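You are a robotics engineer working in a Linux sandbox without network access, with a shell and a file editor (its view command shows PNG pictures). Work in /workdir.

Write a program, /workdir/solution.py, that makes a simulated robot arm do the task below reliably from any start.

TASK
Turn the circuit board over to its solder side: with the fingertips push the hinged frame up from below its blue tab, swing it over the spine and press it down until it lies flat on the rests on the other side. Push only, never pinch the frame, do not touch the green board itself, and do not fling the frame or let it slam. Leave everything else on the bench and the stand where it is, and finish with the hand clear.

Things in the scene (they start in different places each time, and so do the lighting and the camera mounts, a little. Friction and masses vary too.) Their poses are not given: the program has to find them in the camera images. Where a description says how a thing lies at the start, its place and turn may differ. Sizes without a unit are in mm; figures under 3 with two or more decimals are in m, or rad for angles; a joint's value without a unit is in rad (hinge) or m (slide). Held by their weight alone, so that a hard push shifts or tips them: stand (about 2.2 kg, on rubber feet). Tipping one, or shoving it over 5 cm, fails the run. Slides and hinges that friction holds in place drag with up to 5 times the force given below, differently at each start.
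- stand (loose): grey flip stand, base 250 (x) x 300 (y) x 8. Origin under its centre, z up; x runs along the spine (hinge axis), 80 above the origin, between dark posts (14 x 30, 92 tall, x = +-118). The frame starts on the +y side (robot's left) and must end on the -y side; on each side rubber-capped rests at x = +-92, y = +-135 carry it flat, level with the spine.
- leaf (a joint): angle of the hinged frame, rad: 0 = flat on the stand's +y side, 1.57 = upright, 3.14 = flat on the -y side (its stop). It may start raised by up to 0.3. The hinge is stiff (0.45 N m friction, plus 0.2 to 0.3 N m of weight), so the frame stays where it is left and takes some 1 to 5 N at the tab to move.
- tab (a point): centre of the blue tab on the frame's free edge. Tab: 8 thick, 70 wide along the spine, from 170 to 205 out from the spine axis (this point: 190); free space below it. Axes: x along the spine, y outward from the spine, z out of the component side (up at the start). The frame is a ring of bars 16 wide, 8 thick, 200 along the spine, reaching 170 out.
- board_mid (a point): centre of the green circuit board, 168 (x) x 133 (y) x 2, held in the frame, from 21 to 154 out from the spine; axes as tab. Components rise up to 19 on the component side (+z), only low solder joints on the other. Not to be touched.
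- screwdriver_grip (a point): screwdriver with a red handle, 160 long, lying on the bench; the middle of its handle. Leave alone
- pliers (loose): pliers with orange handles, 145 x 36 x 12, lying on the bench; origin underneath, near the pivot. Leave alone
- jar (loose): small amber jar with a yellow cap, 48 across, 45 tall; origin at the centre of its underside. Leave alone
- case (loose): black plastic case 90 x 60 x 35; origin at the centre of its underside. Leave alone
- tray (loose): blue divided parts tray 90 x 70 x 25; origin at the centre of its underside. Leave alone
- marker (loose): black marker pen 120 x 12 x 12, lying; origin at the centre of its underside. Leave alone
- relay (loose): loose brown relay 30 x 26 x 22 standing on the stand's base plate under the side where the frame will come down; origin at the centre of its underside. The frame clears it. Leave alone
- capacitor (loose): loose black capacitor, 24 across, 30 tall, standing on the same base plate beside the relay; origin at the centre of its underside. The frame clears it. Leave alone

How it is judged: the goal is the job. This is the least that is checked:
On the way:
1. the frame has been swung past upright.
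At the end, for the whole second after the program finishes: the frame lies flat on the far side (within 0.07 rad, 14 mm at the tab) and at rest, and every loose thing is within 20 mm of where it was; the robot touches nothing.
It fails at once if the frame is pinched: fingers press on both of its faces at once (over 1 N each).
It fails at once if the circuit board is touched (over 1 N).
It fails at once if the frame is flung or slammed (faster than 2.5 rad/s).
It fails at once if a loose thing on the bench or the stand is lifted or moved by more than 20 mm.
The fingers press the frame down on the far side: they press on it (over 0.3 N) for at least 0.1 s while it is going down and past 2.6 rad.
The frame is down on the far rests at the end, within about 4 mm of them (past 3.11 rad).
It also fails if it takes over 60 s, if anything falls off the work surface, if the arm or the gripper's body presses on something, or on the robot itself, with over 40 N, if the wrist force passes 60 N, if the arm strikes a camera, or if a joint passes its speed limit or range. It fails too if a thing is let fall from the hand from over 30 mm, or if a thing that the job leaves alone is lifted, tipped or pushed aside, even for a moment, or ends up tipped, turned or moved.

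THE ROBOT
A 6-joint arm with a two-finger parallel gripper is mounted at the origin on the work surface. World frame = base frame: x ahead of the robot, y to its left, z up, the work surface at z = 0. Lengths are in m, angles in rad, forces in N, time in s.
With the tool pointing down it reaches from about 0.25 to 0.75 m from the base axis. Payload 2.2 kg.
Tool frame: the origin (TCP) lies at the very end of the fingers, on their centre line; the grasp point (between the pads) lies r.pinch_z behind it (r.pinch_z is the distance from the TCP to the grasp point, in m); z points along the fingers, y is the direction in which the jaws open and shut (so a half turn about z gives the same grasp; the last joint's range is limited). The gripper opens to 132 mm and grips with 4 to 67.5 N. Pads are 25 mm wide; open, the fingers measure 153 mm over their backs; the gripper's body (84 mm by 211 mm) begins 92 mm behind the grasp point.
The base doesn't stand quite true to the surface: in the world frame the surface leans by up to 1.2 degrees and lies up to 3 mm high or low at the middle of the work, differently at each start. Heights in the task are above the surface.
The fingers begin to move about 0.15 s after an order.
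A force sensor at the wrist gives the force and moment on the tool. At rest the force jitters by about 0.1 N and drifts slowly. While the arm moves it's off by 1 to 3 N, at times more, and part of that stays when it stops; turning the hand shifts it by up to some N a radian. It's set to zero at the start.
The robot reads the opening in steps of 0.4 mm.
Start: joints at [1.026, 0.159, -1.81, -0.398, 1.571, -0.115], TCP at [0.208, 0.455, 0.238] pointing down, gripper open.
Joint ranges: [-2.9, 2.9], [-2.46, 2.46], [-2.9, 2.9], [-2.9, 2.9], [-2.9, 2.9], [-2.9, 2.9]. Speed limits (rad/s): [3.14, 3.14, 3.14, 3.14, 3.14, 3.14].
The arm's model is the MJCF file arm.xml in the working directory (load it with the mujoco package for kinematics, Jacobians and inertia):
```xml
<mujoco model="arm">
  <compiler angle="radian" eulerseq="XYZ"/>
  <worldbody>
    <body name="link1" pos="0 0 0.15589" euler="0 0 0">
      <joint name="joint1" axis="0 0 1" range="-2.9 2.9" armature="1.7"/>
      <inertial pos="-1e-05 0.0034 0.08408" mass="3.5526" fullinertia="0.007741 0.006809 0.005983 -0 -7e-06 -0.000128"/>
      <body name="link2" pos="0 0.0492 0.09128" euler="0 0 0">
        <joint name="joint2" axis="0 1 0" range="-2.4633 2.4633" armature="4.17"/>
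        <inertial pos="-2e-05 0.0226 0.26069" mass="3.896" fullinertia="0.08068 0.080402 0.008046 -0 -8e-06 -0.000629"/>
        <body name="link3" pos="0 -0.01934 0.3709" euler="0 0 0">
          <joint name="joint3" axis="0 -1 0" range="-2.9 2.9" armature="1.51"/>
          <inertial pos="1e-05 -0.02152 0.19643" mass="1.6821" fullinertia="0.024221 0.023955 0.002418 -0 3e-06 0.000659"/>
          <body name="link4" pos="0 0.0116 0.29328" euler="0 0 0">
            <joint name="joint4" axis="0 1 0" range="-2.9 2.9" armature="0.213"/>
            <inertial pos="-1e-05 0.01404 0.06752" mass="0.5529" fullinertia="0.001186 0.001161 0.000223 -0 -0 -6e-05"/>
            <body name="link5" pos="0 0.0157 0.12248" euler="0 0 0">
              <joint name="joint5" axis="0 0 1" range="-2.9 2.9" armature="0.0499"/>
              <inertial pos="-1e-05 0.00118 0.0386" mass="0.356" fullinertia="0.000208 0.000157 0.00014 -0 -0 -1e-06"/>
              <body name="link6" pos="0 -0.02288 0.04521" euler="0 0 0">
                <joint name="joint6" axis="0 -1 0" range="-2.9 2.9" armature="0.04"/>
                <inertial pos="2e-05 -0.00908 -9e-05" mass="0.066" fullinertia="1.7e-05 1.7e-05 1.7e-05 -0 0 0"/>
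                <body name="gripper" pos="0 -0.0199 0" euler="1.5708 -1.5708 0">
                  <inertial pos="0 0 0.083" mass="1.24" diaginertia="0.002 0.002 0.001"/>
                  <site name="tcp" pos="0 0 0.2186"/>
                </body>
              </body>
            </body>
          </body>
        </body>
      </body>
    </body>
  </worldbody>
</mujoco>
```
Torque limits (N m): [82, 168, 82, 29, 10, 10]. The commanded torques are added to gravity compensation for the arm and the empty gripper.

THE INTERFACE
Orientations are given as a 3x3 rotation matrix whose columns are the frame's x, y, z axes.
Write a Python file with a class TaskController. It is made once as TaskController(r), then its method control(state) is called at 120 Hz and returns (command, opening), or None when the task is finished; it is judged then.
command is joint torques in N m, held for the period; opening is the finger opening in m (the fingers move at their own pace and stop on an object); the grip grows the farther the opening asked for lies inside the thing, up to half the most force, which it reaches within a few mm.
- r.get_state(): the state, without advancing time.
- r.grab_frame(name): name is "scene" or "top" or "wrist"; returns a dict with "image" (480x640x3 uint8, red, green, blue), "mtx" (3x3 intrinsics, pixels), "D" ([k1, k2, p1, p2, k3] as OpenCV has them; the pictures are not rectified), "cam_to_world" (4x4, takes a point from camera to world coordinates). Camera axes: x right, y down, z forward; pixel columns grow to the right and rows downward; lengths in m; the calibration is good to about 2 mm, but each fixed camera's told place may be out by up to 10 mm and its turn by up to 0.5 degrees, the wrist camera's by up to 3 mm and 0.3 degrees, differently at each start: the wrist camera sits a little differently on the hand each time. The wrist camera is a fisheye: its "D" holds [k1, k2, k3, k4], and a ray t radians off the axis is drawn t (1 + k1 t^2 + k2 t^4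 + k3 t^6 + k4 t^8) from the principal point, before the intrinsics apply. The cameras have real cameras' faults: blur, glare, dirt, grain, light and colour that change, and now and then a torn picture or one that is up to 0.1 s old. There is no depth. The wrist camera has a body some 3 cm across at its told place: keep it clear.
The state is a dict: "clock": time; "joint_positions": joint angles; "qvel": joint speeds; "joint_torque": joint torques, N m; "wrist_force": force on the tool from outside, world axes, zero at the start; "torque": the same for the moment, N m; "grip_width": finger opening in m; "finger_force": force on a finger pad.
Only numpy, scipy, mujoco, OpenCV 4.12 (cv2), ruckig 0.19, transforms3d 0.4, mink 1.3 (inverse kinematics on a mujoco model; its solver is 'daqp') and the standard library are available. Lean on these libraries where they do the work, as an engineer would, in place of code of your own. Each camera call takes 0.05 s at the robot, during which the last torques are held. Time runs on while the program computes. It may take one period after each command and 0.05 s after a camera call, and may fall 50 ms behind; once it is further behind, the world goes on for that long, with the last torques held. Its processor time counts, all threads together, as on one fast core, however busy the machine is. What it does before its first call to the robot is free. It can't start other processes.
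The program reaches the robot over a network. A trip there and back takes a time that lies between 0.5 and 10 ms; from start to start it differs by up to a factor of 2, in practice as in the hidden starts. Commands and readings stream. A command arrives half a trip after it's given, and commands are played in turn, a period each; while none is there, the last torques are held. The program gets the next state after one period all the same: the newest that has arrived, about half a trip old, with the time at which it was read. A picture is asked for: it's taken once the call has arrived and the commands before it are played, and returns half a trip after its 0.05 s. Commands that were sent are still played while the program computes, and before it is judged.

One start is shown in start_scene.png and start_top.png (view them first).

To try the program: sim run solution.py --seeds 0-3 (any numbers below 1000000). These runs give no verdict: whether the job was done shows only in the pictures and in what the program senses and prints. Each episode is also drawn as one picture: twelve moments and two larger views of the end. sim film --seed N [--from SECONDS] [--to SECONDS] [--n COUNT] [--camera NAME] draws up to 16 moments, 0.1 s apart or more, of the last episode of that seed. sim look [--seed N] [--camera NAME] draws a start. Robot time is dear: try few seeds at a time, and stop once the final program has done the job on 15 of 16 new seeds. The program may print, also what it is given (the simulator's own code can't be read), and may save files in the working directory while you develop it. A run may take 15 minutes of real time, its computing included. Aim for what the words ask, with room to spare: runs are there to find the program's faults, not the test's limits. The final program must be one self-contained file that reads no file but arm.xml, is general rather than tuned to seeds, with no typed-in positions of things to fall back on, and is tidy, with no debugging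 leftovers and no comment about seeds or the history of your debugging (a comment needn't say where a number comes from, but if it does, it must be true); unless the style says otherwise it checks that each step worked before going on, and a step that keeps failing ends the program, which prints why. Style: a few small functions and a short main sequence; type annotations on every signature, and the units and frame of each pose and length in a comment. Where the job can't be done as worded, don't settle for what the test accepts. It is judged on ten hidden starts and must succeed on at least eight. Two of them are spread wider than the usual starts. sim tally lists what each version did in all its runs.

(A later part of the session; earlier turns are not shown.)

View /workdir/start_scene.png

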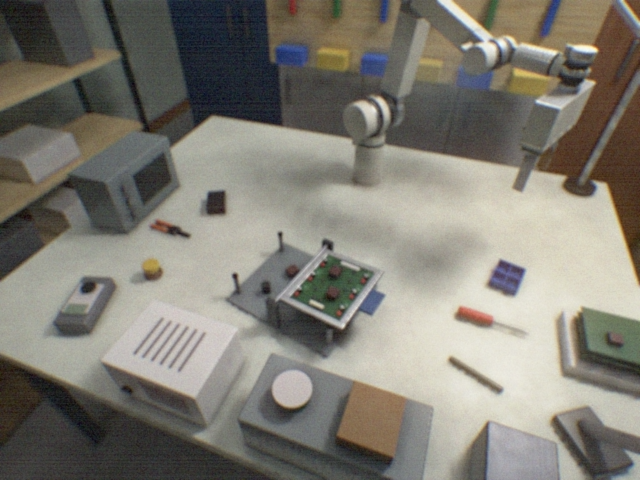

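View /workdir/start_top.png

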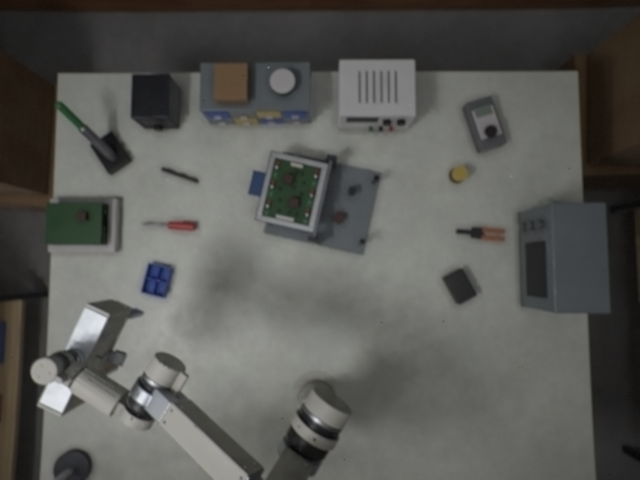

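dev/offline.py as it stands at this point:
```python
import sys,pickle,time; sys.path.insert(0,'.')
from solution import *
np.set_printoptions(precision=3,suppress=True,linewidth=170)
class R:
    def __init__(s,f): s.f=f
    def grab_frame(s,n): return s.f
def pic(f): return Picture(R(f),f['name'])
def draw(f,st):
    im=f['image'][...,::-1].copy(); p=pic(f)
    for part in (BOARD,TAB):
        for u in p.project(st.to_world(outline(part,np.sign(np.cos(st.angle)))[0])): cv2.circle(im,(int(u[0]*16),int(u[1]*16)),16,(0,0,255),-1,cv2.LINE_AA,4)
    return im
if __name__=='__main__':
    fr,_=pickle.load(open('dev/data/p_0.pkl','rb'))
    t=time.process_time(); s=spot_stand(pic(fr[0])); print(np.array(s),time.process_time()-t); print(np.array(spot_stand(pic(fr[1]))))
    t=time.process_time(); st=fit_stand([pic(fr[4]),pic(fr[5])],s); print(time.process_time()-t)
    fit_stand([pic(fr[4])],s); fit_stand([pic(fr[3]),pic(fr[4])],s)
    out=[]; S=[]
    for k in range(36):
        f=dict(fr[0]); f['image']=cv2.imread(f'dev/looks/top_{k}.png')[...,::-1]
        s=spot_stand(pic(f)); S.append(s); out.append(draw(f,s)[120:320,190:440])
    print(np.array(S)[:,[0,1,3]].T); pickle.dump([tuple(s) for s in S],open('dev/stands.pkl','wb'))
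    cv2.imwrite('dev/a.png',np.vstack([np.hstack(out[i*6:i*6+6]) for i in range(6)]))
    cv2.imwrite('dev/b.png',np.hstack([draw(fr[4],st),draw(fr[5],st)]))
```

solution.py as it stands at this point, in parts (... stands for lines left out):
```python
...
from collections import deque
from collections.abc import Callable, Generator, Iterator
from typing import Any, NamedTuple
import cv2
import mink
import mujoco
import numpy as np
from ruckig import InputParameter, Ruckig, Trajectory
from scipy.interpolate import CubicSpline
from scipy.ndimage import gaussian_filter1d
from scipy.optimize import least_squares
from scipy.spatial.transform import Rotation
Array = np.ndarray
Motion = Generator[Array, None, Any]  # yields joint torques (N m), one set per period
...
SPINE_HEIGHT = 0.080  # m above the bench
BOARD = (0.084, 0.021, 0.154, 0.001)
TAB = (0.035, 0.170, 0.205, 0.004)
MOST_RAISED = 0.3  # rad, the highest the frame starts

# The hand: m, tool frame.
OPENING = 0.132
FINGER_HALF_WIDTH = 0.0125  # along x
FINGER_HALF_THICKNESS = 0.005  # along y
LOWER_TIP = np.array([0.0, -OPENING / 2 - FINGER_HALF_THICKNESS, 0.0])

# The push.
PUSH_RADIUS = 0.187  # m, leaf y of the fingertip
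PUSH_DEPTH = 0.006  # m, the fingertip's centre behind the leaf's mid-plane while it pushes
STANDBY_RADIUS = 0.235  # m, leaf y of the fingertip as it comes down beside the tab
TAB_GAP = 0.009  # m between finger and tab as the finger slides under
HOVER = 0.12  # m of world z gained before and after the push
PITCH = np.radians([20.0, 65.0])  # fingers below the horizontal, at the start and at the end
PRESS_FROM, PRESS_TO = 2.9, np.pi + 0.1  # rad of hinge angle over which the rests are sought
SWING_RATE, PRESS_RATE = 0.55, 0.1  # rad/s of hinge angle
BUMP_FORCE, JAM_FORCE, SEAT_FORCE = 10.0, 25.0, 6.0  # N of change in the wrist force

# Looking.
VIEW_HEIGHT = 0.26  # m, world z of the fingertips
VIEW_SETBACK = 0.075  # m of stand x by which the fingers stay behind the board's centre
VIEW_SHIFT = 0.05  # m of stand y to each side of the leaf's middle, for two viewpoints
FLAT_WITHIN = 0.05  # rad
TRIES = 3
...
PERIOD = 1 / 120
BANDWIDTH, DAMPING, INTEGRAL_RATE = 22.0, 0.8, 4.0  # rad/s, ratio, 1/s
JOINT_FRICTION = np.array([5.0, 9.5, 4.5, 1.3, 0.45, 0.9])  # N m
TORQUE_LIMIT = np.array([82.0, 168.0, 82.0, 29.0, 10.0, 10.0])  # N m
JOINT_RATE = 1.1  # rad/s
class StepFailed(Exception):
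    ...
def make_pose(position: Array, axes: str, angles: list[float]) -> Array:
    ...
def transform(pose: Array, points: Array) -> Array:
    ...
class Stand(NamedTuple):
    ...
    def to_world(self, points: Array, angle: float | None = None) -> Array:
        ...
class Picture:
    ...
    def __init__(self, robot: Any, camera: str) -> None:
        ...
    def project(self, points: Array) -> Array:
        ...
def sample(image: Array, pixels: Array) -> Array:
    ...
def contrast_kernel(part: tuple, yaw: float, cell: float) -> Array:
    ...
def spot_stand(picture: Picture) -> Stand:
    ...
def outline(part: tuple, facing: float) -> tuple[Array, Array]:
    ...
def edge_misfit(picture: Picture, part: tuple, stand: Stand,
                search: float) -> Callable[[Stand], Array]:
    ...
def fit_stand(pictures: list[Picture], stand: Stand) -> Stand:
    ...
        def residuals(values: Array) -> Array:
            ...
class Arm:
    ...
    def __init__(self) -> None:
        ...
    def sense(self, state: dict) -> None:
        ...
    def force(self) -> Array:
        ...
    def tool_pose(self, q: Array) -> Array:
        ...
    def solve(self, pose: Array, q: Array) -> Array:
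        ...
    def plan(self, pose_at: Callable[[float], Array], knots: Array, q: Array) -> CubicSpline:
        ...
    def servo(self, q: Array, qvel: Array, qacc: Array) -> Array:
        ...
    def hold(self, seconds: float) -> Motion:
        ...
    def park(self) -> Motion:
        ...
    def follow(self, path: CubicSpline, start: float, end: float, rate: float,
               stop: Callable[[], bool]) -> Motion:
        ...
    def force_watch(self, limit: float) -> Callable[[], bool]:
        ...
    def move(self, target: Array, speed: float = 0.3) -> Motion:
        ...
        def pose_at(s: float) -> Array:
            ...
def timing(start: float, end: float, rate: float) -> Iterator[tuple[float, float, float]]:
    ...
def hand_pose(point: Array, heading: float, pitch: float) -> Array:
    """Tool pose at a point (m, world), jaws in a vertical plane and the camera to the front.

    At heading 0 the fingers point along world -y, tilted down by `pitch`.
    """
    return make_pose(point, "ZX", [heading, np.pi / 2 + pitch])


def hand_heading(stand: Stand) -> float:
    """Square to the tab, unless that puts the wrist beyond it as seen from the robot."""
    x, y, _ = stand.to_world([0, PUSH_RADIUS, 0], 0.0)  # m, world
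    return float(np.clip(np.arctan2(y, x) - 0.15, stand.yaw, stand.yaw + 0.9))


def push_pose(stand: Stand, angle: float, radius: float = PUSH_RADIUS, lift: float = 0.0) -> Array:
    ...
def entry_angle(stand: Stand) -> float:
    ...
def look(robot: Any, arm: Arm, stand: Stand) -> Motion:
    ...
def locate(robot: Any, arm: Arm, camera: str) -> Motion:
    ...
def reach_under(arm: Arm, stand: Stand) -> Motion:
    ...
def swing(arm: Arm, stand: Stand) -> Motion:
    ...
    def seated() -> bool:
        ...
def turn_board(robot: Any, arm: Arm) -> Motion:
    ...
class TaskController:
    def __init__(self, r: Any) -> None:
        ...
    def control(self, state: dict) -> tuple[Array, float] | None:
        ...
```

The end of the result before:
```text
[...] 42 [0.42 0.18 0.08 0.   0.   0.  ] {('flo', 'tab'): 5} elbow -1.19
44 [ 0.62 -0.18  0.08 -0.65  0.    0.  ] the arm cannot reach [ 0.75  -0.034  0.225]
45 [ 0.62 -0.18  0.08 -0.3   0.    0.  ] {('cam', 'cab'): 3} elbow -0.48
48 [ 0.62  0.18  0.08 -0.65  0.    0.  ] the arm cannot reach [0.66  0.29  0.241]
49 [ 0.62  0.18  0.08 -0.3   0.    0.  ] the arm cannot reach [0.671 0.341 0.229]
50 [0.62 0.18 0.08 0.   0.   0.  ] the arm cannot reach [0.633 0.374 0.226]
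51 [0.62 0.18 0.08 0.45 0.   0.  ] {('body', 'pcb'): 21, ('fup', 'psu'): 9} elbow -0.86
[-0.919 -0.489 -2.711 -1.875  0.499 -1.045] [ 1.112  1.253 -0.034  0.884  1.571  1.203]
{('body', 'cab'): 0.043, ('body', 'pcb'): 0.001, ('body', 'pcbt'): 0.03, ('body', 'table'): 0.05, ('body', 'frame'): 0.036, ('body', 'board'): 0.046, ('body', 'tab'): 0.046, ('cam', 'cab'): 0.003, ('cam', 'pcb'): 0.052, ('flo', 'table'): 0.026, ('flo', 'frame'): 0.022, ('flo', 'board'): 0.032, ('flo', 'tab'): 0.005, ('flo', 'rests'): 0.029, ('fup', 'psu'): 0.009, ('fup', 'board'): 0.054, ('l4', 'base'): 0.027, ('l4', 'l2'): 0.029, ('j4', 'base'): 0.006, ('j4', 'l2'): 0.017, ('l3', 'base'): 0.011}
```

```bash
cd /workdir; python - <<'E'
s=open('solution.py').read()
a=s.index('def hand_heading'); b=s.index('def look(')
s=s[:a]+'''def entry_skew(stand: Stand) -> float:
    """The least turn of the hand from square to the tab that keeps the wrist in easy reach."""
    tab = stand.to_world([0, STANDBY_RADIUS, 0], 0.0)[:2]  # m, world
    skews = np.linspace(-MOST_SKEW, MOST_SKEW, 111)
    wrists = tab + WRIST_BEHIND * np.c_[-np.sin(stand.yaw + skews), np.cos(stand.yaw + skews)]
    radii = np.linalg.norm(wrists, axis=1)  # m from the base axis
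    return skews[np.argmin(abs(skews) + 100 * abs(radii - radii.clip(*EASY_REACH)))]


def push_pose(stand: Stand, angle: float, radius: float = PUSH_RADIUS, lift: float = 0.0) -> Array:
    """Tool pose (m, world) with the lower fingertip behind the tab at a hinge angle.

    `radius` is the fingertip's leaf y and `lift` is added to its world z (m). Over the swing
    the hand squares up to the tab and steepens.
    """
    share = np.sin(angle / 2) ** 2
    tip = stand.to_world([0, radius, -PUSH_DEPTH], angle) + [0, 0, lift]  # m, world
    pose = hand_pose(tip, stand.yaw + (1 - share) * entry_skew(stand),
                     PITCH[0] + share * (PITCH[1] - PITCH[0]))
    pose[:3, 3] = transform(pose, -LOWER_TIP)
    return pose


def entry_angle(stand: Stand) -> float:
    """The angle on the push's arc at which the sloping finger just clears the tab's corner."""
    skew = abs(entry_skew(stand))
    overlap = (TAB[2] - PUSH_RADIUS) * np.cos(skew) + TAB[0] * np.sin(skew)  # m along the finger
    top = overlap * np.tan(PITCH[0]) + FINGER_HALF_THICKNESS - PUSH_DEPTH  # m, leaf z
    return stand.angle - (top + TAB[3] + TAB_GAP) / PUSH_RADIUS


'''+s[b:]
s=s.replace('FINGER_HALF_WIDTH = 0.0125  # along x\n','')
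s=s.replace('''
# The push.
''','''WRIST_BEHIND = 0.22  # m, horizontally from the lower fingertip to the wrist at the start

# The push.
EASY_REACH = (0.44, 0.67)  # m, the wrist's distance from the base axis
MOST_SKEW = 1.1  # rad about the vertical between the fingers and square to the tab
''')
s=s.replace('[20.0, 65.0]','[20.0, 55.0]').replace('HOVER = 0.12','HOVER = 0.10')
open('solution.py','w').write(s)
E
python dev/clear.py; echo; python dev/clear.py 'S.EASY_REACH=(.44,.65)'
```

```text
4 [ 0.542 -0.099  0.08  -0.698  0.     0.   ] {('body', 'frame'): 22} elbow -1.43
8 [0.6   0.181 0.08  0.07  0.    0.   ] {('body', 'pcbt'): 25} elbow -1.35
40 [ 0.42  0.18  0.08 -0.65  0.    0.  ] {('body', 'pcbt'): 25, ('body', 'frame'): 22} elbow -0.65
41 [ 0.42  0.18  0.08 -0.3   0.    0.  ] {('body', 'pcbt'): 16} elbow -1.23
44 [ 0.62 -0.18  0.08 -0.65  0.    0.  ] {('body', 'frame'): 22, ('cam', 'cab'): 25} elbow -1.1
48 [ 0.62  0.18  0.08 -0.65  0.    0.  ] the arm cannot reach [0.699 0.312 0.229]
49 [ 0.62  0.18  0.08 -0.3   0.    0.  ] {('body', 'pcb'): 24, ('body', 'pcbt'): 19, ('body', 'frame'): 22} elbow -0.85
50 [0.62 0.18 0.08 0.   0.   0.  ] {('body', 'frame'): 22} elbow -1.18
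[-0.919 -0.54  -2.357 -1.991  0.35  -1.251] [ 1.119  1.343 -0.649  1.113  1.571  1.203]
{('body', 'cab'): 0.029, ('body', 'pcb'): 0.024, ('body', 'pcbt'): 0.016, ('body', 'ironb'): 0.048, ('body', 'table'): 0.044, ('body', 'frame'): 0.022, ('body', 'board'): 0.037, ('body', 'tab'): 0.053, ('body', 'rests'): 0.05, ('cam', 'cab'): 0.025, ('cam', 'pcb'): 0.031, ('flo', 'cab'): 0.028, ('flo', 'psu'): 0.043, ('flo', 'table'): 0.036, ('flo', 'frame'): 0.02, ('flo', 'board'): 0.029, ('flo', 'tab'): 0.007, ('flo', 'rests'): 0.03, ('fup', 'cab'): 0.031, ('fup', 'psu'): 0.028, ('l5', 'pcb'): 0.056, ('l4', 'table'): 0.05, ('j4', 'table'): 0.04, ('l3', 'table'): 0.048}

4 [ 0.542 -0.099  0.08  -0.698  0.     0.   ] {('body', 'frame'): 22} elbow -1.43
40 [ 0.42  0.18  0.08 -0.65  0.    0.  ] {('body', 'pcbt'): 25, ('body', 'frame'): 22} elbow -0.65
41 [ 0.42  0.18  0.08 -0.3   0.    0.  ] {('body', 'frame'): 22} elbow -1.44
44 [ 0.62 -0.18  0.08 -0.65  0.    0.  ] {('body', 'frame'): 22, ('cam', 'cab'): 25} elbow -1.1
48 [ 0.62  0.18  0.08 -0.65  0.    0.  ] the arm cannot reach [0.699 0.312 0.229]
49 [ 0.62  0.18  0.08 -0.3   0.    0.  ] {('body', 'pcb'): 24, ('body', 'pcbt'): 19, ('body', 'frame'): 22} elbow -0.85
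50 [0.62 0.18 0.08 0.   0.   0.  ] {('body', 'frame'): 22} elbow -1.18
[-0.919 -0.54  -2.357 -1.991  0.349 -1.251] [ 1.119  1.343 -0.649  1.053  1.571  1.203]
{('body', 'cab'): 0.029, ('body', 'pcb'): 0.024, ('body', 'pcbt'): 0.019, ('body', 'ironb'): 0.048, ('body', 'table'): 0.044, ('body', 'frame'): 0.022, ('body', 'board'): 0.037, ('body', 'tab'): 0.053, ('body', 'rests'): 0.05, ('cam', 'cab'): 0.025, ('cam', 'pcb'): 0.036, ('flo', 'cab'): 0.028, ('flo', 'psu'): 0.043, ('flo', 'table'): 0.036, ('flo', 'frame'): 0.02, ('flo', 'board'): 0.029, ('flo', 'tab'): 0.007, ('flo', 'rests'): 0.03, ('fup', 'cab'): 0.031, ('fup', 'psu'): 0.028, ('l5', 'pcb'): 0.056, ('l4', 'table'): 0.05, ('j4', 'table'): 0.04, ('l3', 'table'): 0.048}
```

```bash
cd /workdir; python - <<'E'
s=open('solution.py').read()
s=s.replace('(0.44, 0.67)','(0.44, 0.65)')
s=s.replace("STANDBY_RADIUS = 0.235  # m, leaf y of the fingertip as it comes down beside the tab","STANDBY = 0.045  # m of leaf y by which the fingertip is drawn back as it comes down beside the tab")
s=s.replace("[0, STANDBY_RADIUS, 0], 0.0","[0, PUSH_RADIUS + STANDBY, 0], 0.0")
s=s.replace("angle: float, radius: float = PUSH_RADIUS, lift","angle: float, back: float = 0.0, lift")
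s=s.replace('''    `radius` is the fingertip's leaf y and `lift` is added to its world z (m). Over the swing
    the hand squares up to the tab and steepens.''','''    The pose is drawn `back` outward along the leaf as it was seen and raised by `lift` along
    world z (m). Over the swing the hand squares up to the tab and steepens.''')
s=s.replace('''    tip = stand.to_world([0, radius, -PUSH_DEPTH], angle) + [0, 0, lift]  # m, world
''','''    tip = stand.to_world([0, PUSH_RADIUS, -PUSH_DEPTH], angle)  # m, world
    tip += stand.to_world([0, back, 0]) - stand[:3] + [0, 0, lift]
''')
s=s.replace('STANDBY_RADIUS','STANDBY')
open('solution.py','w').write(s)
E
sed -i 's/STANDBY_RADIUS/STANDBY/g' dev/clear.py; python dev/clear.py | tail -3
cat > dev/hook.py <<'E'

import pickle, os
_TC=TaskController; _fit=fit_stand; FITS=[]
def fit_stand(*a,**k):
    s=_fit(*a,**k); FITS.append(tuple(s)); return s
class _R:
    def __init__(s,r): s.r=r; s.fr=[]
    def grab_frame(s,n):
        f=dict(s.r.grab_frame(n)); f['name']=n; s.fr.append(f); return f
class TaskController(_TC):
    def __init__(s,r):
        s.rr=_R(r); s.log=[]; super().__init__(s.rr)
    def control(s,st):
        o=super().control(st)
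        if o is None:
            n='dev/data/r_%d.pkl'%len(os.listdir('dev/data')); print(n)
            pickle.dump((s.rr.fr,np.array(s.log),FITS),open(n,'wb'))
        else: s.log.append(np.r_[st['clock'],s.arm.goal,st['joint_positions'],st['qvel'],o[0],st['wrist_force'],st['torque'],st['grip_width'],st['finger_force']])
        return o
E
cat > dev/ana.py <<'E'
import sys; sys.path.insert(0,'.'); sys.path.insert(0,'dev')
from offline import *
arm=Arm()
fr,log,fits=pickle.load(open(f'dev/data/r_{sys.argv[1]}.pkl','rb')); st=Stand(*fits[0]); step=int(sys.argv[2]) if len(sys.argv)>2 else 24
T=make_pose(np.array(st[:3]),'ZY',[st.yaw,st.slope]); Ti=np.linalg.inv(T)
print('skew',entry_skew(st),'entry',entry_angle(st))
for r in log[::step]:
    p=transform(Ti,transform(arm.tool_pose(r[7:13]),LOWER_TIP)); g=transform(Ti,transform(arm.tool_pose(r[1:7]),LOWER_TIP))
    a=np.arctan2(p[2],p[1]); a+=2*np.pi*(a<-1.5); a+=PUSH_DEPTH/PUSH_RADIUS; F=Ti[:3,:3]@r[25:28]; u=np.array([0,np.cos(a),np.sin(a)]); n=np.array([0,-u[2],u[1]]); e=(p-g)*1000
    print('t %5.2f a %6.3f r %5.1f x %6.1f | err x%5.1f r%5.1f n%5.1f | F x%5.1f r%5.1f n%5.1f | w %.4f ff %.1f'%(r[0],a,np.hypot(*p[1:])*1000,p[0]*1000,e[0],e@u,e@n,F[0],F@u,F@n,r[31],r[32]))
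W=[f for f in fr if f['name']=='wrist']
ims=[draw(f,Stand(*fits[min(i//2,len(fits)-1)])) for i,f in enumerate(W[:4])]; ims+=[0*ims[0]]*(4-len(ims))
cv2.imwrite('dev/a.png',np.vstack([np.hstack(ims[:2]),np.hstack(ims[2:])]))
E
cat solution.py dev/hook.py > dev/try.py; sim run dev/try.py --seeds 3
```

```text
50 [0.62 0.18 0.08 0.   0.   0.  ] {('body', 'frame'): 22} elbow -1.19
[-0.919 -0.54  -2.35  -1.991  0.35  -1.251] [ 1.115  1.326 -0.656  1.081  1.571  1.203]
{('body', 'cab'): 0.032, ('body', 'pcb'): 0.026, ('body', 'pcbt'): 0.026, ('body', 'ironb'): 0.053, ('body', 'table'): 0.051, ('body', 'frame'): 0.022, ('body', 'board'): 0.037, ('body', 'tab'): 0.053, ('body', 'rests'): 0.05, ('cam', 'cab'): 0.026, ('cam', 'pcb'): 0.043, ('flo', 'cab'): 0.029, ('flo', 'psu'): 0.043, ('flo', 'table'): 0.043, ('flo', 'frame'): 0.02, ('flo', 'board'): 0.029, ('flo', 'tab'): 0.007, ('flo', 'rests'): 0.03, ('fup', 'cab'): 0.036, ('fup', 'psu'): 0.028, ('l4', 'table'): 0.05, ('j4', 'table'): 0.04, ('l3', 'table'): 0.048}
seed 3: ran (25.95 s, 0.14 s of it while the program computed)
  peaks (forces smoothed over 0.04 s; joint_speed as a share of its limit): {'wrist_N': 11.98, 'joint_speed': 0.34}
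  printed:
    seen: spine (0.5518, 0.0382, 0.0794) m, yaw 0.139, hinge 0.150 rad; outline found: board 80%, tab 75%
    pressed: 3.145833333333333
    seen: spine (0.5539, 0.0389, 0.0777) m, yaw 0.139, hinge 3.163 rad; outline found: board 100%, tab 100%
    dev/data/r_1.pkl
seed 3 drawn, picture: /workdir/pics/film_2_3.png
1 run
```

View /workdir/pics/film_2_3.png

```bash
cd /workdir; python dev/ana.py 1 24
```

View /workdir/dev/a.png

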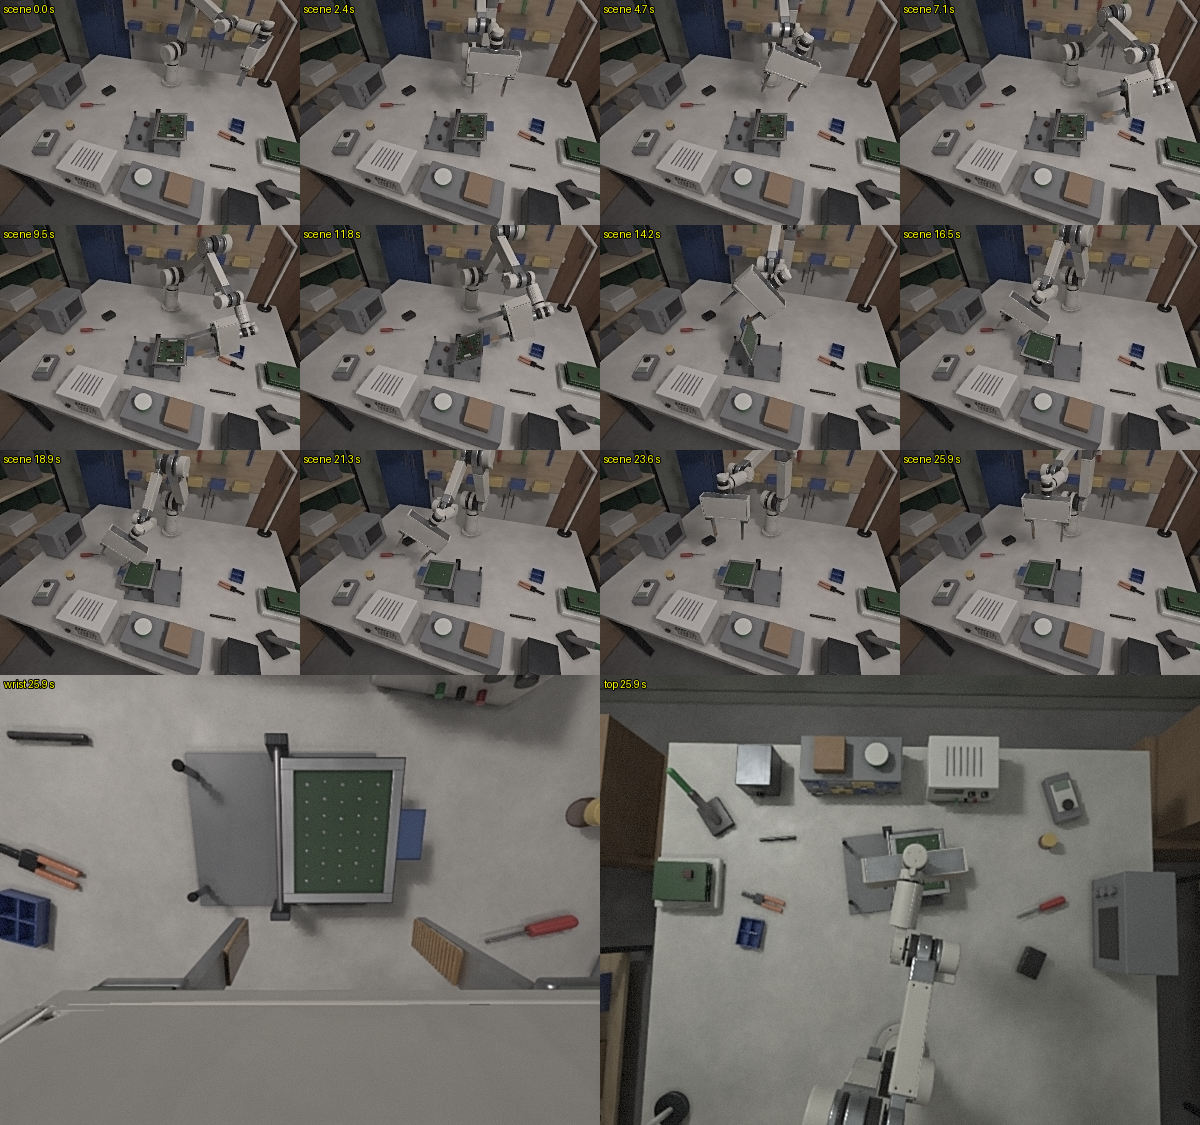

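```text
skew 0.21999999999999997 entry 0.03661202705137662
t  0.00 a  0.333 r 521.0 x -344.5 | err x  0.0 r  0.0 n  0.0 | F x  0.0 r  0.0 n  0.0 | w 0.1323 ff 0.0
t  0.20 a  0.333 r 521.0 x -344.5 | err x -0.0 r -0.0 n -0.0 | F x -0.1 r -0.2 n -0.0 | w 0.1323 ff 0.0
t  0.61 a  0.336 r 518.1 x -340.5 | err x  0.1 r  0.8 n -0.2 | F x -1.2 r  1.6 n -0.1 | w 0.1319 ff 0.0
t  0.81 a  0.353 r 497.8 x -319.2 | err x -0.2 r  0.8 n -0.2 | F x -0.3 r  0.5 n -2.8 | w 0.1319 ff 0.0
t  1.01 a  0.388 r 462.2 x -280.9 | err x -0.2 r  0.7 n -0.1 | F x  0.0 r  0.1 n -1.2 | w 0.1319 ff 0.0
t  1.21 a  0.432 r 423.5 x -239.0 | err x -0.3 r  0.3 n -0.1 | F x  0.3 r -1.0 n -1.0 | w 0.1319 ff 0.0
t  1.41 a  0.485 r 384.4 x -196.4 | err x -0.5 r -0.3 n -0.4 | F x  1.0 r -1.5 n -1.0 | w 0.1319 ff 0.0
t  1.61 a  0.555 r 346.1 x -152.6 | err x -0.4 r -0.1 n  0.1 | F x -0.9 r  0.1 n  2.3 | w 0.1319 ff 0.0
t  1.81 a  0.640 r 309.2 x -109.6 | err x -0.1 r -0.2 n  0.2 | F x  1.1 r -1.9 n  0.3 | w 0.1319 ff 0.0
t  2.01 a  0.708 r 286.3 x  -82.0 | err x  0.2 r -0.5 n  0.4 | F x  0.3 r -0.9 n  0.3 | w 0.1319 ff 0.0
t  2.21 a  0.726 r 281.0 x  -75.2 | err x  0.4 r -0.4 n  0.4 | F x -0.2 r -0.9 n  0.4 | w 0.1319 ff 0.0
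t  2.41 a  0.726 r 281.0 x  -75.2 | err x  0.4 r -0.4 n  0.4 | F x -0.2 r -0.7 n  0.3 | w 0.1319 ff 0.0
t  2.67 a  0.731 r 279.7 x  -75.7 | err x -0.1 r  0.5 n -0.3 | F x  0.6 r -0.6 n -1.4 | w 0.1319 ff 0.0
t  2.87 a  0.793 r 260.3 x  -76.1 | err x -0.6 r  0.3 n -0.6 | F x  0.3 r -1.1 n -0.3 | w 0.1319 ff 0.0
t  3.07 a  0.918 r 231.6 x  -76.2 | err x -0.7 r -0.0 n -0.6 | F x -1.1 r -0.9 n  1.9 | w 0.1319 ff 0.0
t  3.27 a  1.012 r 215.9 x  -76.4 | err x -0.9 r -0.5 n -0.1 | F x  0.2 r -1.4 n  1.1 | w 0.1319 ff 0.0
t  3.47 a  1.023 r 214.3 x  -76.4 | err x -1.0 r -0.6 n  0.0 | F x -0.1 r -0.8 n  0.1 | w 0.1319 ff 0.0
t  3.73 a  1.023 r 214.3 x  -76.4 | err x -1.0 r -0.6 n  0.0 | F x -0.0 r -0.7 n  0.3 | w 0.1319 ff 0.0
t  3.92 a  1.011 r 216.5 x  -74.1 | err x  0.7 r  1.5 n -0.6 | F x  0.5 r -0.0 n  0.8 | w 0.1319 ff 0.0
t  4.12 a  0.971 r 216.1 x  -71.7 | err x -0.0 r  0.5 n -0.8 | F x  0.3 r -1.2 n  0.7 | w 0.1319 ff 0.0
t  4.33 a  0.915 r 217.4 x  -67.0 | err x -0.1 r  0.4 n -0.4 | F x  0.5 r -1.6 n  0.3 | w 0.1319 ff 0.0
t  4.53 a  0.860 r 219.2 x  -61.9 | err x -0.0 r  0.2 n -0.1 | F x -0.1 r -0.2 n -0.2 | w 0.1319 ff 0.0
t  4.72 a  0.808 r 221.8 x  -56.0 | err x  0.7 r  0.6 n  0.1 | F x  0.3 r -0.5 n -0.4 | w 0.1319 ff 0.0
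t  4.92 a  0.759 r 224.0 x  -51.3 | err x  0.3 r  0.2 n  0.0 | F x  0.6 r -1.6 n -0.5 | w 0.1319 ff 0.0
t  5.12 a  0.712 r 226.8 x  -46.2 | err x  0.1 r  0.2 n  0.0 | F x  0.5 r -1.2 n  0.6 | w 0.1319 ff 0.0
t  5.33 a  0.670 r 229.9 x  -40.9 | err x  0.1 r  0.1 n  0.0 | F x  0.4 r -1.1 n  0.8 | w 0.1319 ff 0.0
t  5.53 a  0.631 r 233.1 x  -35.5 | err x  0.0 r  0.1 n  0.0 | F x -0.1 r -0.6 n -0.2 | w 0.1319 ff 0.0
t  5.72 a  0.595 r 236.6 x  -29.9 | err x  0.0 r  0.2 n  0.0 | F x -0.7 r  0.5 n  1.1 | w 0.1319 ff 0.0
t  5.92 a  0.563 r 240.1 x  -24.2 | err x  0.0 r  0.1 n  0.0 | F x -1.0 r  0.5 n -0.7 | w 0.1319 ff 0.0
t  6.12 a  0.534 r 243.9 x  -18.5 | err x  0.1 r  0.1 n  0.0 | F x -0.0 r -1.7 n  0.2 | w 0.1319 ff 0.0
t  6.33 a  0.508 r 247.7 x  -12.6 | err x  0.0 r  0.1 n  0.0 | F x -0.7 r -0.4 n -0.2 | w 0.1319 ff 0.0
t  6.53 a  0.485 r 251.7 x   -6.5 | err x  0.1 r  0.1 n  0.1 | F x -1.1 r -0.6 n -0.7 | w 0.1319 ff 0.0
t  6.72 a  0.472 r 254.4 x   -2.1 | err x  0.3 r -0.0 n  0.3 | F x  0.5 r -0.0 n -0.7 | w 0.1319 ff 0.0
t  6.92 a  0.468 r 255.1 x   -0.7 | err x  0.4 r -0.3 n  0.4 | F x  0.1 r -0.7 n -0.2 | w 0.1319 ff 0.0
t  7.12 a  0.468 r 255.1 x   -0.8 | err x  0.4 r -0.3 n  0.4 | F x -0.1 r -0.7 n -0.1 | w 0.1319 ff 0.0
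t  7.33 a  0.468 r 255.1 x   -0.6 | err x  0.5 r  0.0 n  0.7 | F x -0.2 r -0.6 n  0.7 | w 0.1319 ff 0.0
t  7.53 a  0.437 r 251.9 x   -0.2 | err x  0.8 r  0.2 n  0.7 | F x  0.8 r -0.8 n  0.1 | w 0.1319 ff 0.0
t  7.72 a  0.363 r 244.6 x   -0.1 | err x  0.7 r -0.0 n  0.6 | F x -0.1 r -1.3 n  0.5 | w 0.1319 ff 0.0
t  7.92 a  0.268 r 238.0 x    0.2 | err x  0.8 r -0.0 n  0.5 | F x -0.6 r -0.1 n  0.7 | w 0.1319 ff 0.0
t  8.12 a  0.169 r 233.7 x    0.5 | err x  0.8 r -0.1 n  0.3 | F x  0.2 r -0.9 n  0.6 | w 0.1319 ff 0.0
t  8.32 a  0.093 r 232.0 x    0.8 | err x  0.9 r -0.0 n  0.2 | F x  0.2 r -0.8 n -0.1 | w 0.1319 ff 0.0
t  8.53 a  0.066 r 231.8 x    1.0 | err x  1.0 r  0.1 n  0.2 | F x  0.1 r -0.5 n -0.7 | w 0.1319 ff 0.0
t  8.72 a  0.067 r 231.8 x    1.1 | err x  1.1 r  0.1 n  0.4 | F x  0.0 r -0.3 n -0.4 | w 0.1319 ff 0.0
t  8.93 a  0.067 r 231.8 x    1.1 | err x  1.1 r  0.2 n  0.4 | F x -0.1 r -0.3 n -0.4 | w 0.1319 ff 0.0
t  9.12 a  0.062 r 228.5 x   -1.1 | err x -1.1 r -0.2 n -0.3 | F x  0.3 r -0.7 n -0.3 | w 0.1319 ff 0.0
t  9.32 a  0.054 r 221.5 x   -1.8 | err x -1.8 r  0.3 n -1.0 | F x -0.8 r -1.0 n -0.4 | w 0.1319 ff 0.0
t  9.53 a  0.052 r 211.6 x   -0.6 | err x -0.6 r  0.1 n -0.4 | F x -0.1 r -0.6 n  0.4 | w 0.1319 ff 0.0
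t  9.72 a  0.047 r 201.8 x   -0.1 | err x -0.1 r  0.0 n -0.1 | F x -0.1 r -0.7 n -0.1 | w 0.1319 ff 0.0
t  9.93 a  0.041 r 192.8 x    0.0 | err x  0.0 r -0.0 n  0.0 | F x  0.4 r -0.7 n  0.2 | w 0.1319 ff 0.0
t 10.12 a  0.037 r 187.9 x   -0.1 | err x -0.1 r  0.0 n -0.1 | F x -0.1 r -0.4 n -0.4 | w 0.1319 ff 0.0
t 10.32 a  0.035 r 187.5 x   -0.2 | err x -0.2 r  0.4 n -0.4 | F x -0.1 r -0.7 n -0.3 | w 0.1319 ff 0.0
t 10.53 a  0.035 r 187.5 x   -0.2 | err x -0.2 r  0.4 n -0.4 | F x -0.1 r -0.5 n -0.3 | w 0.1319 ff 0.0
t 10.72 a  0.044 r 187.5 x   -0.2 | err x -0.2 r  0.4 n -0.7 | F x  0.5 r -0.6 n -1.1 | w 0.1319 ff 0.0
t 10.93 a  0.106 r 187.7 x   -0.3 | err x -0.3 r  0.6 n -0.3 | F x -0.2 r -0.4 n -0.2 | w 0.1319 ff 0.0
t 11.12 a  0.202 r 186.6 x   -1.0 | err x -1.0 r -0.5 n -1.6 | F x  1.3 r -1.6 n -7.6 | w 0.1323 ff 2.9
t 11.32 a  0.315 r 185.9 x   -1.6 | err x -1.6 r -1.2 n -1.0 | F x -0.1 r -5.2 n -6.8 | w 0.1323 ff 2.9
t 11.53 a  0.424 r 186.5 x   -2.1 | err x -2.1 r -0.6 n -1.3 | F x -0.2 r -6.4 n -6.6 | w 0.1323 ff 3.2
t 11.72 a  0.532 r 186.7 x   -2.4 | err x -2.4 r -0.5 n -1.7 | F x -0.7 r -6.8 n -7.1 | w 0.1323 ff 3.2
t 11.93 a  0.639 r 186.9 x   -2.5 | err x -2.5 r -0.2 n -2.3 | F x -1.7 r -6.3 n -6.2 | w 0.1323 ff 3.1
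t 12.12 a  0.749 r 186.9 x   -2.1 | err x -2.1 r -0.2 n -2.1 | F x -2.6 r -5.7 n -5.9 | w 0.1323 ff 3.1
t 12.32 a  0.863 r 187.2 x   -1.0 | err x -1.0 r  0.1 n -1.4 | F x -3.1 r -5.2 n -5.8 | w 0.1323 ff 3.0
t 12.53 a  0.975 r 187.2 x   -0.7 | err x -0.7 r  0.0 n -1.0 | F x -4.1 r -5.0 n -4.8 | w 0.1323 ff 3.0
t 12.72 a  1.088 r 187.3 x   -0.3 | err x -0.3 r  0.2 n -0.5 | F x -3.2 r -4.0 n -6.8 | w 0.1323 ff 2.9
t 12.93 a  1.200 r 187.4 x    0.0 | err x  0.0 r  0.3 n -0.1 | F x -2.6 r -5.3 n -6.2 | w 0.1323 ff 2.8
t 13.12 a  1.312 r 187.5 x    0.2 | err x  0.2 r  0.4 n  0.2 | F x -3.9 r -4.5 n -4.5 | w 0.1323 ff 2.8
t 13.32 a  1.422 r 187.6 x    0.4 | err x  0.4 r  0.5 n  0.2 | F x -3.1 r -4.2 n -4.4 | w 0.1323 ff 2.7
t 13.53 a  1.532 r 187.7 x    0.5 | err x  0.5 r  0.6 n  0.1 | F x -2.1 r -7.0 n -4.1 | w 0.1323 ff 2.6
t 13.72 a  1.641 r 187.7 x    0.5 | err x  0.5 r  0.6 n  0.1 | F x -1.9 r -6.1 n -4.2 | w 0.1323 ff 2.6
t 13.93 a  1.751 r 187.7 x    0.6 | err x  0.6 r  0.6 n  0.0 | F x -0.5 r -5.5 n -4.5 | w 0.1323 ff 2.5
t 14.12 a  1.860 r 188.5 x    0.6 | err x  0.6 r  1.4 n -0.2 | F x -1.2 r -4.5 n -5.3 | w 0.1323 ff 2.4
t 14.32 a  1.970 r 188.3 x    0.7 | err x  0.7 r  1.2 n -0.1 | F x  1.7 r -4.3 n -4.4 | w 0.1323 ff 2.4
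t 14.53 a  2.080 r 188.1 x    0.8 | err x  0.8 r  1.0 n -0.2 | F x  2.6 r -4.2 n -4.7 | w 0.1323 ff 2.3
t 14.72 a  2.190 r 188.3 x    0.8 | err x  0.8 r  1.2 n -0.2 | F x  2.5 r -2.6 n -4.4 | w 0.1319 ff 2.3
t 14.93 a  2.301 r 188.6 x    0.6 | err x  0.6 r  1.5 n -0.1 | F x  3.2 r -2.3 n -3.5 | w 0.1319 ff 2.2
t 15.12 a  2.411 r 188.8 x    0.3 | err x  0.3 r  1.7 n -0.0 | F x  4.9 r -1.5 n -4.3 | w 0.1319 ff 2.2
t 15.32 a  2.521 r 188.9 x    0.0 | err x  0.0 r  1.8 n -0.1 | F x  4.5 r -1.0 n -3.9 | w 0.1319 ff 2.2
t 15.53 a  2.630 r 188.8 x    0.1 | err x  0.1 r  1.7 n -0.2 | F x  5.4 r -0.4 n -4.0 | w 0.1319 ff 2.2
t 15.72 a  2.740 r 188.7 x   -0.2 | err x -0.2 r  1.6 n -0.2 | F x  5.3 r  0.4 n -4.0 | w 0.1319 ff 2.2
t 15.93 a  2.841 r 188.6 x   -0.4 | err x -0.4 r  1.5 n -0.1 | F x  5.1 r  1.0 n -3.0 | w 0.1319 ff 2.1
t 16.12 a  2.893 r 188.4 x   -0.2 | err x -0.2 r  1.3 n -0.1 | F x  4.2 r  0.6 n -3.3 | w 0.1319 ff 2.1
t 16.32 a  2.899 r 188.4 x   -0.2 | err x -0.2 r  1.3 n -0.3 | F x  3.5 r  1.4 n -3.8 | w 0.1319 ff 2.0
t 16.52 a  2.899 r 188.4 x   -0.1 | err x -0.1 r  1.2 n -0.7 | F x  3.3 r  1.7 n -4.8 | w 0.1319 ff 2.1
t 16.73 a  2.914 r 188.3 x   -0.2 | err x -0.2 r  1.2 n -0.1 | F x  4.4 r  1.9 n -4.1 | w 0.1319 ff 2.1
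t 16.93 a  2.934 r 188.2 x   -0.3 | err x -0.3 r  1.1 n  0.1 | F x  4.2 r  1.2 n -4.2 | w 0.1319 ff 2.1
t 17.12 a  2.953 r 188.1 x   -0.2 | err x -0.2 r  1.0 n -0.1 | F x  4.5 r  1.9 n -3.9 | w 0.1319 ff 2.1
t 17.32 a  2.973 r 188.0 x   -0.1 | err x -0.1 r  0.9 n -0.1 | F x  4.0 r  2.7 n -3.9 | w 0.1319 ff 2.1
t 17.52 a  2.993 r 187.9 x   -0.0 | err x -0.0 r  0.8 n -0.1 | F x  3.4 r  2.6 n -3.6 | w 0.1319 ff 2.1
t 17.73 a  3.012 r 187.8 x   -0.1 | err x -0.1 r  0.7 n -0.3 | F x  4.9 r  3.0 n -4.4 | w 0.1319 ff 2.1
t 17.93 a  3.032 r 187.7 x   -0.1 | err x -0.1 r  0.6 n -0.2 | F x  4.5 r  2.7 n -4.0 | w 0.1319 ff 2.1
t 18.12 a  3.053 r 187.6 x   -0.1 | err x -0.1 r  0.5 n -0.1 | F x  3.8 r  3.5 n -4.0 | w 0.1319 ff 2.1
t 18.32 a  3.073 r 187.5 x   -0.0 | err x -0.0 r  0.4 n -0.1 | F x  4.6 r  2.4 n -4.7 | w 0.1319 ff 2.1
t 18.52 a  3.093 r 187.4 x    0.1 | err x  0.1 r  0.3 n -0.1 | F x  4.3 r  2.8 n -4.4 | w 0.1319 ff 2.1
t 18.73 a  3.113 r 187.3 x    0.1 | err x  0.2 r  0.2 n -0.1 | F x  3.9 r  3.1 n -3.8 | w 0.1319 ff 2.1
t 18.93 a  3.133 r 187.3 x    0.2 | err x  0.2 r  0.2 n -0.1 | F x  4.1 r  2.9 n -4.3 | w 0.1319 ff 2.1
t 19.12 a  3.142 r 187.4 x    0.5 | err x  0.5 r  0.3 n -0.8 | F x  1.9 r -0.3 n-11.8 | w 0.1319 ff 6.1
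t 19.32 a  3.142 r 187.4 x    0.5 | err x  0.5 r  0.3 n -0.7 | F x  1.9 r -0.3 n-11.7 | w 0.1319 ff 6.0
t 19.52 a  3.140 r 186.7 x   -1.0 | err x -1.0 r -0.4 n  1.2 | F x  3.9 r  2.8 n -2.9 | w 0.1319 ff 1.7
t 19.73 a  3.116 r 185.0 x   -3.5 | err x -3.5 r -2.0 n  4.0 | F x  0.2 r  0.8 n -0.1 | w 0.1319 ff 0.0
t 19.93 a  3.050 r 186.8 x   -1.7 | err x -1.7 r -0.3 n  1.7 | F x -0.7 r  1.0 n  0.1 | w 0.1319 ff 0.0
t 20.12 a  2.989 r 185.9 x   -0.5 | err x -0.5 r -1.2 n  0.8 | F x -0.0 r  0.9 n  1.1 | w 0.1319 ff 0.0
t 20.32 a  2.935 r 184.6 x    0.1 | err x  0.1 r -2.5 n  0.3 | F x -0.1 r  0.1 n  0.4 | w 0.1319 ff 0.0
t 20.52 a  2.907 r 184.0 x    0.6 | err x  0.6 r -3.1 n  0.5 | F x  0.2 r  0.6 n  0.1 | w 0.1319 ff 0.0
t 20.73 a  2.904 r 184.1 x    0.4 | err x  0.4 r -3.0 n  0.8 | F x -0.0 r  0.6 n  0.6 | w 0.1319 ff 0.0
t 20.93 a  2.903 r 186.0 x   -0.4 | err x -0.4 r -1.1 n  0.6 | F x  0.8 r  0.5 n  0.5 | w 0.1319 ff 0.0
t 21.12 a  2.876 r 187.7 x    0.2 | err x  0.3 r -0.9 n  0.4 | F x  0.4 r -0.1 n  1.2 | w 0.1319 ff 0.0
t 21.32 a  2.729 r 198.9 x    0.2 | err x  0.6 r -0.7 n  0.1 | F x  0.1 r -1.3 n  2.1 | w 0.1319 ff 0.0
t 21.52 a  2.557 r 219.9 x   -0.7 | err x  0.2 r -0.8 n -0.1 | F x -0.4 r  1.0 n -0.0 | w 0.1319 ff 0.0
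t 21.73 a  2.481 r 232.8 x   -1.6 | err x -0.5 r -1.0 n -0.2 | F x  0.5 r  1.3 n -0.7 | w 0.1319 ff 0.0
t 21.93 a  2.478 r 234.6 x   -2.2 | err x -1.1 r -0.1 n  0.0 | F x  0.0 r  0.3 n  0.6 | w 0.1319 ff 0.0
t 22.12 a  2.477 r 234.7 x   -2.3 | err x -1.1 r -0.0 n  0.1 | F x  0.2 r  0.3 n  0.8 | w 0.1319 ff 0.0
t 22.32 a  2.451 r 231.6 x   -7.1 | err x -0.3 r  1.9 n  0.6 | F x -0.6 r -0.2 n  0.0 | w 0.1319 ff 0.0
t 22.52 a  2.348 r 217.0 x  -25.8 | err x  0.1 r  1.7 n  1.2 | F x  1.0 r  1.5 n  0.5 | w 0.1319 ff 0.0
t 22.73 a  2.185 r 202.9 x  -52.2 | err x  0.3 r  0.5 n  0.8 | F x  1.0 r  1.2 n  0.4 | w 0.1319 ff 0.0
t 22.93 a  2.058 r 197.8 x  -71.2 | err x  0.2 r -0.2 n -1.0 | F x -0.2 r  1.5 n  0.1 | w 0.1319 ff 0.0
t 23.12 a  2.020 r 197.3 x  -76.7 | err x  0.2 r -0.1 n -1.8 | F x -0.1 r  0.3 n  0.7 | w 0.1319 ff 0.0
t 23.32 a  2.020 r 197.3 x  -76.7 | err x  0.3 r -0.1 n -1.7 | F x  0.3 r -0.0 n  0.7 | w 0.1319 ff 0.0
t 23.59 a  2.014 r 196.4 x  -76.3 | err x  0.7 r -0.2 n -1.3 | F x  0.2 r -0.4 n  2.2 | w 0.1319 ff 0.0
t 23.79 a  1.906 r 188.7 x  -75.8 | err x  1.2 r  0.0 n -1.3 | F x  0.9 r -0.7 n  1.1 | w 0.1319 ff 0.0
t 23.99 a  1.683 r 180.8 x  -76.3 | err x  0.7 r  0.4 n -1.4 | F x -0.4 r -0.7 n  1.0 | w 0.1319 ff 0.0
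t 24.19 a  1.525 r 180.2 x  -77.1 | err x -0.1 r -0.0 n -0.4 | F x  0.3 r -0.2 n -0.2 | w 0.1319 ff 0.0
t 24.39 a  1.499 r 180.4 x  -77.1 | err x -0.1 r -0.3 n -0.1 | F x  0.2 r -0.5 n  0.2 | w 0.1319 ff 0.0
```

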